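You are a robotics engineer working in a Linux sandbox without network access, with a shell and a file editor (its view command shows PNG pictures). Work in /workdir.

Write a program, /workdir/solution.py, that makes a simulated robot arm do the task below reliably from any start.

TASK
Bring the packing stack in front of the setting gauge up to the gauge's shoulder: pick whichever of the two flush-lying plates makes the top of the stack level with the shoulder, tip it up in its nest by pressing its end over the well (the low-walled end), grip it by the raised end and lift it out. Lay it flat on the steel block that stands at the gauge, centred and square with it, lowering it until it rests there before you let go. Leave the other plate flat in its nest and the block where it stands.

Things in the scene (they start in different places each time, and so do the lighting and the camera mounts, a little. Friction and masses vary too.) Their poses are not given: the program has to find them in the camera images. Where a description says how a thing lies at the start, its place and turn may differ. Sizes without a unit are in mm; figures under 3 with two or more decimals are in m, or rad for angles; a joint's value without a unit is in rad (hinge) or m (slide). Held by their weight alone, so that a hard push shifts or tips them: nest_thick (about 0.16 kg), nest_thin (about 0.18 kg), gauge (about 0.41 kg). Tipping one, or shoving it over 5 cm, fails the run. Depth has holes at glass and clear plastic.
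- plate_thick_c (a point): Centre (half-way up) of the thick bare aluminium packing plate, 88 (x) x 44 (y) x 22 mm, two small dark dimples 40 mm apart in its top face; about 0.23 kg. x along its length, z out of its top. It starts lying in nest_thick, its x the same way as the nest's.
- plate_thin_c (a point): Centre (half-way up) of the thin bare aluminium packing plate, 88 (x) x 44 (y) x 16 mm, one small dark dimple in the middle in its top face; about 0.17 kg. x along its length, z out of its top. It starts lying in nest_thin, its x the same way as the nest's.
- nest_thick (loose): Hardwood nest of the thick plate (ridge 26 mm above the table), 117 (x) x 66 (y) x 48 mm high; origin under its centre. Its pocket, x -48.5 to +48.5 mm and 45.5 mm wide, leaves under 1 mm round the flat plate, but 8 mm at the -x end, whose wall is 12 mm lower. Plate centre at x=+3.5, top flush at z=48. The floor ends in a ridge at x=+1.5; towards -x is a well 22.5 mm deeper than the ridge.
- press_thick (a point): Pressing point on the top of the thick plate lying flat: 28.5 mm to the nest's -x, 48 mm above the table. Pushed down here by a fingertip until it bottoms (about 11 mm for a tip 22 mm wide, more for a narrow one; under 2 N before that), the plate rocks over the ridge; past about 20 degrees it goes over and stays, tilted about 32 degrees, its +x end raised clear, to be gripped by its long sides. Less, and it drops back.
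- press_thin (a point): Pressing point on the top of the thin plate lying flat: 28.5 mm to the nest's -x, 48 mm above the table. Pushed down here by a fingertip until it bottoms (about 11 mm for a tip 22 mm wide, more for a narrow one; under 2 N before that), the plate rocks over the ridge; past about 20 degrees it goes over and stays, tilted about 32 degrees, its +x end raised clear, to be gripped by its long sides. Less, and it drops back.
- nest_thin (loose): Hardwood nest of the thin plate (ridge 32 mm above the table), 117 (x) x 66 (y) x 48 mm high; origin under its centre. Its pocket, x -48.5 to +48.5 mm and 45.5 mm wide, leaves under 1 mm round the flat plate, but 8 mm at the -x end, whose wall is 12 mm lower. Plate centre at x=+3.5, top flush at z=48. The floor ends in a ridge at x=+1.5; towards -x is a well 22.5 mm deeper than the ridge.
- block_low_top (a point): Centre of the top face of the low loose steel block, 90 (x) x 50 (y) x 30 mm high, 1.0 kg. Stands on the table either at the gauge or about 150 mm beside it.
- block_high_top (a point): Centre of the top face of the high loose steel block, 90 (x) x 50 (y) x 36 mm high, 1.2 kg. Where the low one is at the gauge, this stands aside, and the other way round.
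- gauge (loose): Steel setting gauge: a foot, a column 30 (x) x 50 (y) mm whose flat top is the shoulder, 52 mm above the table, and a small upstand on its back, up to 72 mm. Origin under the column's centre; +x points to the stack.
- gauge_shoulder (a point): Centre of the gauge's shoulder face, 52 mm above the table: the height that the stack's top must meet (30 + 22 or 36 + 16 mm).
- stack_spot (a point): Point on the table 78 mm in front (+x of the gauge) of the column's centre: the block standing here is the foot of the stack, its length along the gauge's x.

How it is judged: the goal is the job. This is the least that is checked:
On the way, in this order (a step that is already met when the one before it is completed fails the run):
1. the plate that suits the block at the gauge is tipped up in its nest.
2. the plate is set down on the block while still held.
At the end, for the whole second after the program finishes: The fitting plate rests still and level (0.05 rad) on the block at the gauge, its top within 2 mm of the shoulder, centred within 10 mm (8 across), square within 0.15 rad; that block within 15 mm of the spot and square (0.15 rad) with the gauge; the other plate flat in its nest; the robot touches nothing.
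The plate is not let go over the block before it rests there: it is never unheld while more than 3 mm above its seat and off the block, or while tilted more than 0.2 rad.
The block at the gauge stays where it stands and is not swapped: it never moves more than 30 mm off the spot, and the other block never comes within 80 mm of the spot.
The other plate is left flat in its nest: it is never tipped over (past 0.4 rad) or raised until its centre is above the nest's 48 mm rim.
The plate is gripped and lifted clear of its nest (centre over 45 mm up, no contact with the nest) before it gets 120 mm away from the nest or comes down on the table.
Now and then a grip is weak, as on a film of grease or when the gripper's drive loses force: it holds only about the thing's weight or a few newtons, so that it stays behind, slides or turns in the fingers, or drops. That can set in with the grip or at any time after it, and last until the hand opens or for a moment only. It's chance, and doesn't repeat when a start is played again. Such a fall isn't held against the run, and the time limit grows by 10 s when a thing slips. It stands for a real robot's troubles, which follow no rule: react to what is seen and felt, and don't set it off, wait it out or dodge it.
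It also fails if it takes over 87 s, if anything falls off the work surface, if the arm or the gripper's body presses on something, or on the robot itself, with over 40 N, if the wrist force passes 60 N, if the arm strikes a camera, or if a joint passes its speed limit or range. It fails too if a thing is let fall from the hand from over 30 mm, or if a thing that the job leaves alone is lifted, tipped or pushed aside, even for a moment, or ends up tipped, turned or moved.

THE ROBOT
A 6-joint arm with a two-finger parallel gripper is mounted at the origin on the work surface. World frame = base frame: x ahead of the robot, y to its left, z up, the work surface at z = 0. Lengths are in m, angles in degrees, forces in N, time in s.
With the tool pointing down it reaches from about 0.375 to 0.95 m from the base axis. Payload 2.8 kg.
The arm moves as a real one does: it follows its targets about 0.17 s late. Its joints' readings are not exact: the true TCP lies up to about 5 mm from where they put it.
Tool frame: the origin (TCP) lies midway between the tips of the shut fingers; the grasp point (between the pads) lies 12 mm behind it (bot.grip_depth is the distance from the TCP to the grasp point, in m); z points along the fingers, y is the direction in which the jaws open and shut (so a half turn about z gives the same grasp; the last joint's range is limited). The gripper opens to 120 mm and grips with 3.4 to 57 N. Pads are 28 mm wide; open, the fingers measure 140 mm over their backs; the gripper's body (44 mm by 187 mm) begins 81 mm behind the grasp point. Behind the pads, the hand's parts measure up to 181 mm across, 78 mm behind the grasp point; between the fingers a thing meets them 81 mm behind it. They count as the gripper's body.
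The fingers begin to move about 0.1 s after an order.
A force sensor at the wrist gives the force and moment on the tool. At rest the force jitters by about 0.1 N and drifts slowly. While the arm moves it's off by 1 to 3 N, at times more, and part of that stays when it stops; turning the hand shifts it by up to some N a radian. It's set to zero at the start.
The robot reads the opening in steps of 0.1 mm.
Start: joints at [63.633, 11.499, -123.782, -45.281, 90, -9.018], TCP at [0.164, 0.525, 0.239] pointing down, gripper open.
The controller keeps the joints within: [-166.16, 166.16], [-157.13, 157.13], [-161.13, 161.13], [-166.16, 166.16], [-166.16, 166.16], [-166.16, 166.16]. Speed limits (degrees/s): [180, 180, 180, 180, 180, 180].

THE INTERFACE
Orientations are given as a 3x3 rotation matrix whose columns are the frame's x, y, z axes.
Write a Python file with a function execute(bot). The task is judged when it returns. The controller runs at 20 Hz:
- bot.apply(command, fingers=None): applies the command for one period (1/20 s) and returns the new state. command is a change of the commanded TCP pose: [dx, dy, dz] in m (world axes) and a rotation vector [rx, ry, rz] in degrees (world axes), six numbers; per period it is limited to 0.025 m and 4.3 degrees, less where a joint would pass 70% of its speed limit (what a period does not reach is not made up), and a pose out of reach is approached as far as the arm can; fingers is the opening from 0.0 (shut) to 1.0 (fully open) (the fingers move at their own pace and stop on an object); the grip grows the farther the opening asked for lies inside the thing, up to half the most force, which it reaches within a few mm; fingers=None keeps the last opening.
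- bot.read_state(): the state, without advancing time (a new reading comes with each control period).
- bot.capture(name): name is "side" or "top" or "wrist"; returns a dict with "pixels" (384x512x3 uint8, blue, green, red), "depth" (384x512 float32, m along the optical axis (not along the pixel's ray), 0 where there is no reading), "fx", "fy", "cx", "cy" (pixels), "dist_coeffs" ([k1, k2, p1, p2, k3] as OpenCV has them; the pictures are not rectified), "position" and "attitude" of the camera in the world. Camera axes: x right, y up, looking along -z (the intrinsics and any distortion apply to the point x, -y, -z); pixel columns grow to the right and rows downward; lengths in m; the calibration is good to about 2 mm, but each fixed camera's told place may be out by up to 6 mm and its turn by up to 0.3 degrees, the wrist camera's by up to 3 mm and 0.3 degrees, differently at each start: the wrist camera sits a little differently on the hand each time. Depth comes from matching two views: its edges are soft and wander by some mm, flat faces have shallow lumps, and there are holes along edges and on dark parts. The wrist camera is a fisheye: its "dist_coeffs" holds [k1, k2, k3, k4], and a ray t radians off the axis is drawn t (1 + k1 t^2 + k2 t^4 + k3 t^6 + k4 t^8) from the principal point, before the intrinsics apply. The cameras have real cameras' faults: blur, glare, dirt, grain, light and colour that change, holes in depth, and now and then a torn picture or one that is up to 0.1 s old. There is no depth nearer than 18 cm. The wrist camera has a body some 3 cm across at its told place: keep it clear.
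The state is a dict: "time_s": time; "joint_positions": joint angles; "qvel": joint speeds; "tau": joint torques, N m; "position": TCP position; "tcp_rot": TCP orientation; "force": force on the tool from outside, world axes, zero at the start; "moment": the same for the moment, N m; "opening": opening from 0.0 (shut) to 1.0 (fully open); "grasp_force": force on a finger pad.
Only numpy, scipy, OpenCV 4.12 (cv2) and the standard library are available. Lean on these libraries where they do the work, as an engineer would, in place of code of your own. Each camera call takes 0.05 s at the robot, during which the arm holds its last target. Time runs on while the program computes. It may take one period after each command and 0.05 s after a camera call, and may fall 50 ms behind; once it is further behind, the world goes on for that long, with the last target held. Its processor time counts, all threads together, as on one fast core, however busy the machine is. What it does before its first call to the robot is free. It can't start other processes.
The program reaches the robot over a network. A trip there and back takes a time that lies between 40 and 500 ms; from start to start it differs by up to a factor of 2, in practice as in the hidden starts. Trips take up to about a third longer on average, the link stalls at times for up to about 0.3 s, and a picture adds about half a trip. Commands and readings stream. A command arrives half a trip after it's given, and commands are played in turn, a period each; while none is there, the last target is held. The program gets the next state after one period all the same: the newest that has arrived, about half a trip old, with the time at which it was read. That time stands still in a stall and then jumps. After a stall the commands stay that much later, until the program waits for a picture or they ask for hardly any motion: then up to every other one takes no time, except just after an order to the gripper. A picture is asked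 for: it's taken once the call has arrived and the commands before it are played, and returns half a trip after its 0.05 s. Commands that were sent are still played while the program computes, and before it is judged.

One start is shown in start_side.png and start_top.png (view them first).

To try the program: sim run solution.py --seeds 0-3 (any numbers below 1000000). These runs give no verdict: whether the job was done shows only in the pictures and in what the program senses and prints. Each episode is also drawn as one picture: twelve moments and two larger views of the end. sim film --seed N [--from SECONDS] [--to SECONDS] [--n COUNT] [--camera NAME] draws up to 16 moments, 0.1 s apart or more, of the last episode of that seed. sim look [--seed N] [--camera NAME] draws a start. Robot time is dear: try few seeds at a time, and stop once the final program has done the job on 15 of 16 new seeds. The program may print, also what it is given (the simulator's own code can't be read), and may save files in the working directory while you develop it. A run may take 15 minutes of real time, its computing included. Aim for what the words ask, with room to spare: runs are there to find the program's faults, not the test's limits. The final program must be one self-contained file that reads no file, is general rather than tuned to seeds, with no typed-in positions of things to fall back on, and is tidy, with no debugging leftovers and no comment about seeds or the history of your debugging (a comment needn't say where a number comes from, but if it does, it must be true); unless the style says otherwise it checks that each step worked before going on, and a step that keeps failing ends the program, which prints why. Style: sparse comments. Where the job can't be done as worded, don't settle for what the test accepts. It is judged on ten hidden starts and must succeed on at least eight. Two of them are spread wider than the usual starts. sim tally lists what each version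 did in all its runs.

View /workdir/start_side.png

View /workdir/start_top.png

```bash
cd /workdir; ls -la; sim --help; sim run --help; sim look --help; sim film --help; nproc; python3 -c "import cv2,scipy,sys;print(cv2.__version__,scipy.__version__,sys.version)"; python3 -c "import matplotlib"
```

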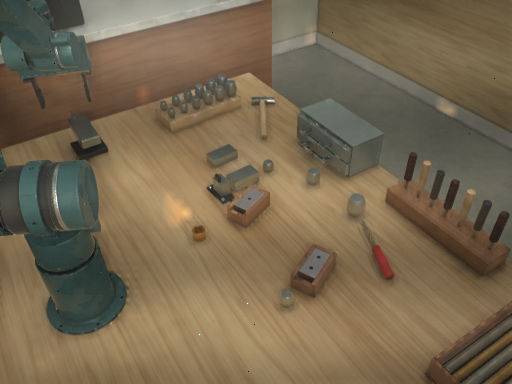

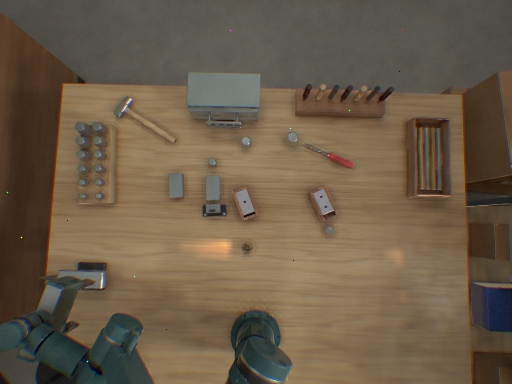

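```text
total 488
drwxr-xr-x  3 agent agent   4096 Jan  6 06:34 .
drwxr-xr-x 23 root  root    4096 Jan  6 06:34 ..
drwxr-xr-x  2 agent agent   4096 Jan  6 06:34 pics
-rw-r--r--  1 agent agent 252749 Jan  1  1970 start_side.png
-rw-r--r--  1 agent agent 231914 Jan  1  1970 start_top.png
usage: sim [-h] {run,look,film,tally} ...

positional arguments:
  {run,look,film,tally}

options:
  -h, --help            show this help message and exit
usage: sim run [-h] [--seeds SEEDS] [--film] program

positional arguments:
  program

options:
  -h, --help     show this help message and exit
  --seeds SEEDS
  --film
usage: sim look [-h] [--seed SEED] [--camera CAMERA]

options:
  -h, --help       show this help message and exit
  --seed SEED
  --camera CAMERA
usage: sim film [-h] [--seed SEED] [--from START] [--to STOP] [--n N]
                [--camera CAMERA]

options:
  -h, --help       show this help message and exit
  --seed SEED
  --from START
  --to STOP
  --n N
  --camera CAMERA
4
4.12.0 1.16.1 3.13.15 (main, Aug  5 2026, 12:25:43) [GCC 15.3.0]
Traceback (most recent call last):
  File "<string>", line 1, in <module>
    import matplotlib
ModuleNotFoundError: No module named 'matplotlib'
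```

```bash
cd /workdir; for s in 0 1 2 3 4 5; do sim look --seed $s --camera top; done; sim look --seed 0 --camera wrist; sim look --seed 0; ls pics; sim tally
```

```text
picture: /workdir/pics/look_1.png
picture: /workdir/pics/look_2.png
picture: /workdir/pics/look_3.png
picture: /workdir/pics/look_4.png
picture: /workdir/pics/look_5.png
picture: /workdir/pics/look_6.png
picture: /workdir/pics/look_7.png
picture: /workdir/pics/look_8.png
look_1.png
look_2.png
look_3.png
look_4.png
look_5.png
look_6.png
look_7.png
look_8.png
no runs yet
```

```bash
cd /workdir; python3 -c "
import cv2,numpy as np
im=[cv2.imread(f'pics/look_{i}.png') for i in range(1,9)]
print([i.shape for i in im])
im=[cv2.resize(i,(512,384)) for i in im]+[np.zeros((384,512,3),np.uint8)]
cv2.imwrite('m.png',np.vstack([np.hstack(im[i:i+3]) for i in (0,3,6)]))"
```

View /workdir/m.png

```text
[(384, 512, 3), (384, 512, 3), (384, 512, 3), (384, 512, 3), (384, 512, 3), (384, 512, 3), (384, 512, 3), (384, 512, 3)]
```

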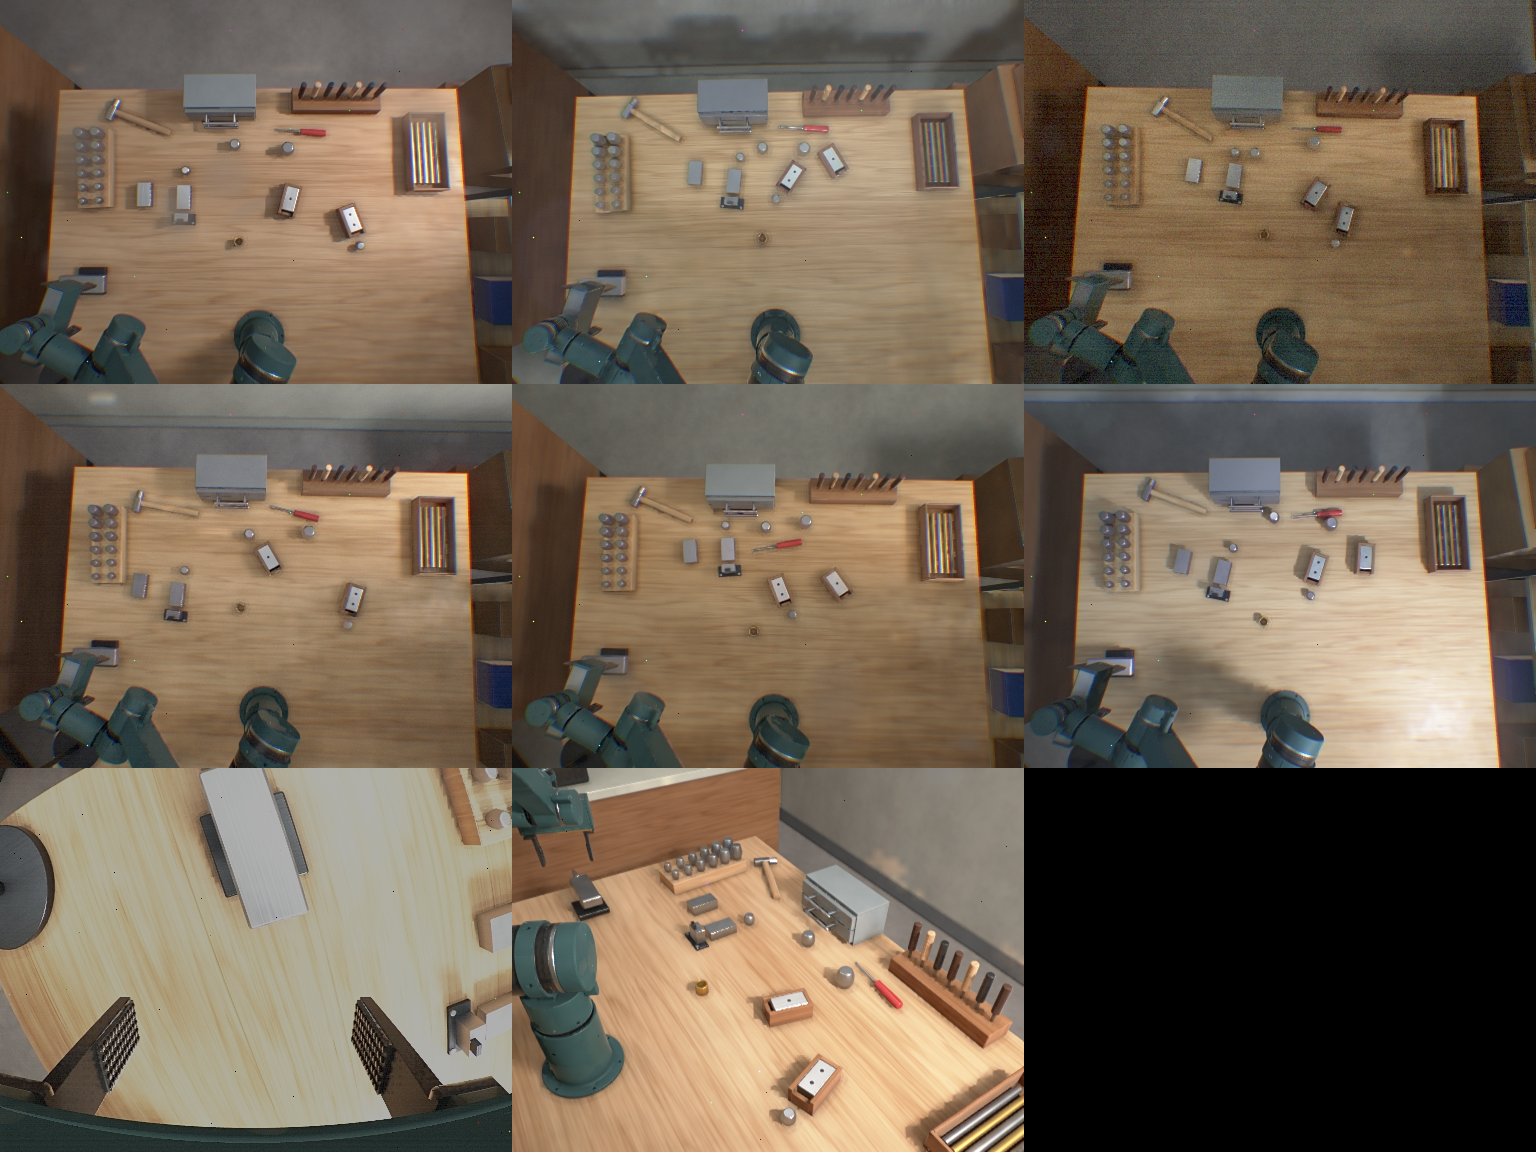

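```bash
cd /workdir; mkdir -p d; cat > probe.py <<'E'
import numpy as np, pickle, time
from scipy.spatial.transform import Rotation as Ro
def execute(bot):
    out=[]
    s=bot.read_state(); print(s, bot.grip_depth)
    for n in ('top','top','side','wrist'):
        c=bot.capture(n); out.append((n,c,bot.read_state())); print(n,bot.read_state()['time_s'],{k:v for k,v in c.items() if k not in('pixels','depth')})
    P=np.array(s['position']);R=np.array(s['tcp_rot'])
    log=[]
    def go(p,Rn,n):
        nonlocal P,R
        rv=Ro.from_matrix(Rn@R.T).as_rotvec(degrees=True); d=p-P
        u=np.linspace(0,1,n+1);u=np.diff(3*u*u-2*u**3)
        for k in u: log.append(bot.apply(np.r_[d*k,rv*k]))
        P,R=p,Rn
        for k in range(14): log.append(bot.apply(np.zeros(6)))
        print(p,log[-1]['position'],log[-1]['joint_positions'],log[-1]['force'],log[-1]['time_s'])
    Rd=np.array([[1,0,0],[0,-1,0],[0,0,-1.]])
    if (Rd[:,0]@R[:,0])<-0.5: pass
    R0=R.copy()
    yaw=np.degrees(np.arctan2(R[1,0],R[0,0])); print(yaw)
    c=out[-1][1]; off=np.array(c['position'])-P
    a=np.arctan2(off[1],off[0])
    Rn=Ro.from_euler('z',-a).as_matrix()@R0
    for p,n in (([.42,.22,.2],50),([.45,.22,.12],20),([.45,-.2,.2],40),([.45,-.12,.12],20)):
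        go(np.array(p),Rn,n)
        for k in range(2): out.append(('wrist',bot.capture('wrist'),bot.read_state()))
    for k in range(30): log.append(bot.apply(np.zeros(6),0.0))
    out.append(('wrist',bot.capture('wrist'),bot.read_state()))
    out.append(('side',bot.capture('side'),bot.read_state()))
    pickle.dump((out,log),open(f'/workdir/d/probe_{int(time.time()*10)}.pk','wb'))
E
sim run probe.py --seeds 0; ls d
```

```text
seed 0: ran (20.11 s)
  peaks (forces smoothed over 0.04 s; joint_speed as a share of its limit): {'wrist_N': 1.03, 'joint_speed': 0.22}
  printed:
    {'time_s': 0.0, 'joint_positions': array([  63.63090621,   11.51328486, -124.15828822,  -45.01528912,
             89.99926246,   -9.02028731]), 'qvel': array([ 0.0675812 , -0.0065317 , -0.24762639,  0.02184595, -0.17961917,
           -0.00261504]), 'tau': array([-6.05122322e-02, -4.14044643e+01,  1.53074313e+01, -3.83261256e+00,
            4.21069952e-03,  9.44072855e-03]), 'position': array([0.16202981, 0.52098782, 0.23445071]), 'tcp_rot': array([[ 0.29815928,  0.95450264, -0.00507581],
           [ 0.95444907, -0.29819715, -0.010268  ],
           [-0.01131443, -0.0017831 , -0.9999344 ]]), 'force': array([0., 0., 0.]), 'moment': array([-7.90844104e-05, -1.11274292e-03,  6.73109765e-04]), 'grasp_force': 0.0, 'opening': 1.0001332445036641} 0.0115
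    top 0.3833 {'fx': 313.168, 'fy': 312.81600000000003, 'cx': 257.476, 'cy': 193.404, 'dist_coeffs': array([-0.05175,  0.06278,  0.00049,  0.00097, -0.02126]), 'position': array([0.40572569, 0.00679952, 1.19677591]), 'attitude': array([[-0.00734252,  0.99468103, -0.10274111],
           [-0.99997104, -0.00709773,  0.00274795],
           [ 0.0020041 ,  0.10275832,  0.99470433]])}
    top 0.9917 {'fx': 313.168, 'fy': 312.81600000000003, 'cx': 257.476, 'cy': 193.404, 'dist_coeffs': array([-0.05175,  0.06278,  0.00049,  0.00097, -0.02126]), 'position': array([0.40572569, 0.00679952, 1.19677591]), 'attitude': array([[-0.00734252,  0.99468103, -0.10274111],
           [-0.99997104, -0.00709773,  0.00274795],
           [ 0.0020041 ,  0.10275832,  0.99470433]])}
    side 1.5 {'fx': 472.0, 'fy': 472.0, 'cx': 259.41999999999996, 'cy': 197.34, 'dist_coeffs': array([0., 0., 0., 0., 0.]), 'position': array([ 0.00462832, -0.80367319,  0.91789061]), 'attitude': array([[ 0.84428846,  0.35322916, -0.40299647],
           [-0.53585596,  0.56482299, -0.62756146],
           [ 0.00594866,  0.74579096,  0.66615348]])}
    wrist 2.0583 {'fx': 335.44000000000005, 'fy': 335.20000000000005, 'cx': 255.5, 'cy': 191.5, 'dist_coeffs': array([-0.012,  0.   ,  0.   ,  0.   ]), 'position': array([0.19644952, 0.59987953, 0.39600428]), 'attitude': array([[ 0.95419156,  0.28452931,  0.09252864],
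           [-0.29919035,  0.90936117,  0.28904566],
           [-0.00189999, -0.30348861,  0.95283317]])}
    72.65177576642196
    [0.42 0.22 0.2 ] [0.42109963 0.22447059 0.20406089] [  17.65117277    7.71509636 -137.00149758  -54.70216339   89.99672466
       11.29939495] [ 0.12056004 -0.65625841 -0.0146526 ] 5.2
    [0.45 0.22 0.12] [0.4519601  0.2240462  0.12447747] [  16.52635955   24.33020477 -135.99660188  -70.34407162   89.9994415
       10.32872637] [ 0.41243144 -0.19847024  0.33132977] 8.1083
    [ 0.45 -0.2   0.2 ] [ 0.45183568 -0.19518817  0.20485065] [ -33.4537517     9.34166136 -134.83264268  -54.3099036    89.99977498
      -39.68935085] [ 0.45450641 -0.36445298 -0.29089599] 12.0083
    [ 0.45 -0.12  0.12] [ 0.45250035 -0.1170157   0.12468325] [ -25.13127178   21.88365894 -141.91451983  -73.83372893   90.00127657
      -31.3310264 ] [ 0.2298063  -0.30746993  0.07200118] 14.85
seed 0 drawn, picture: /workdir/pics/film_1_0.png
1 run
probe_17992173984.pk
```

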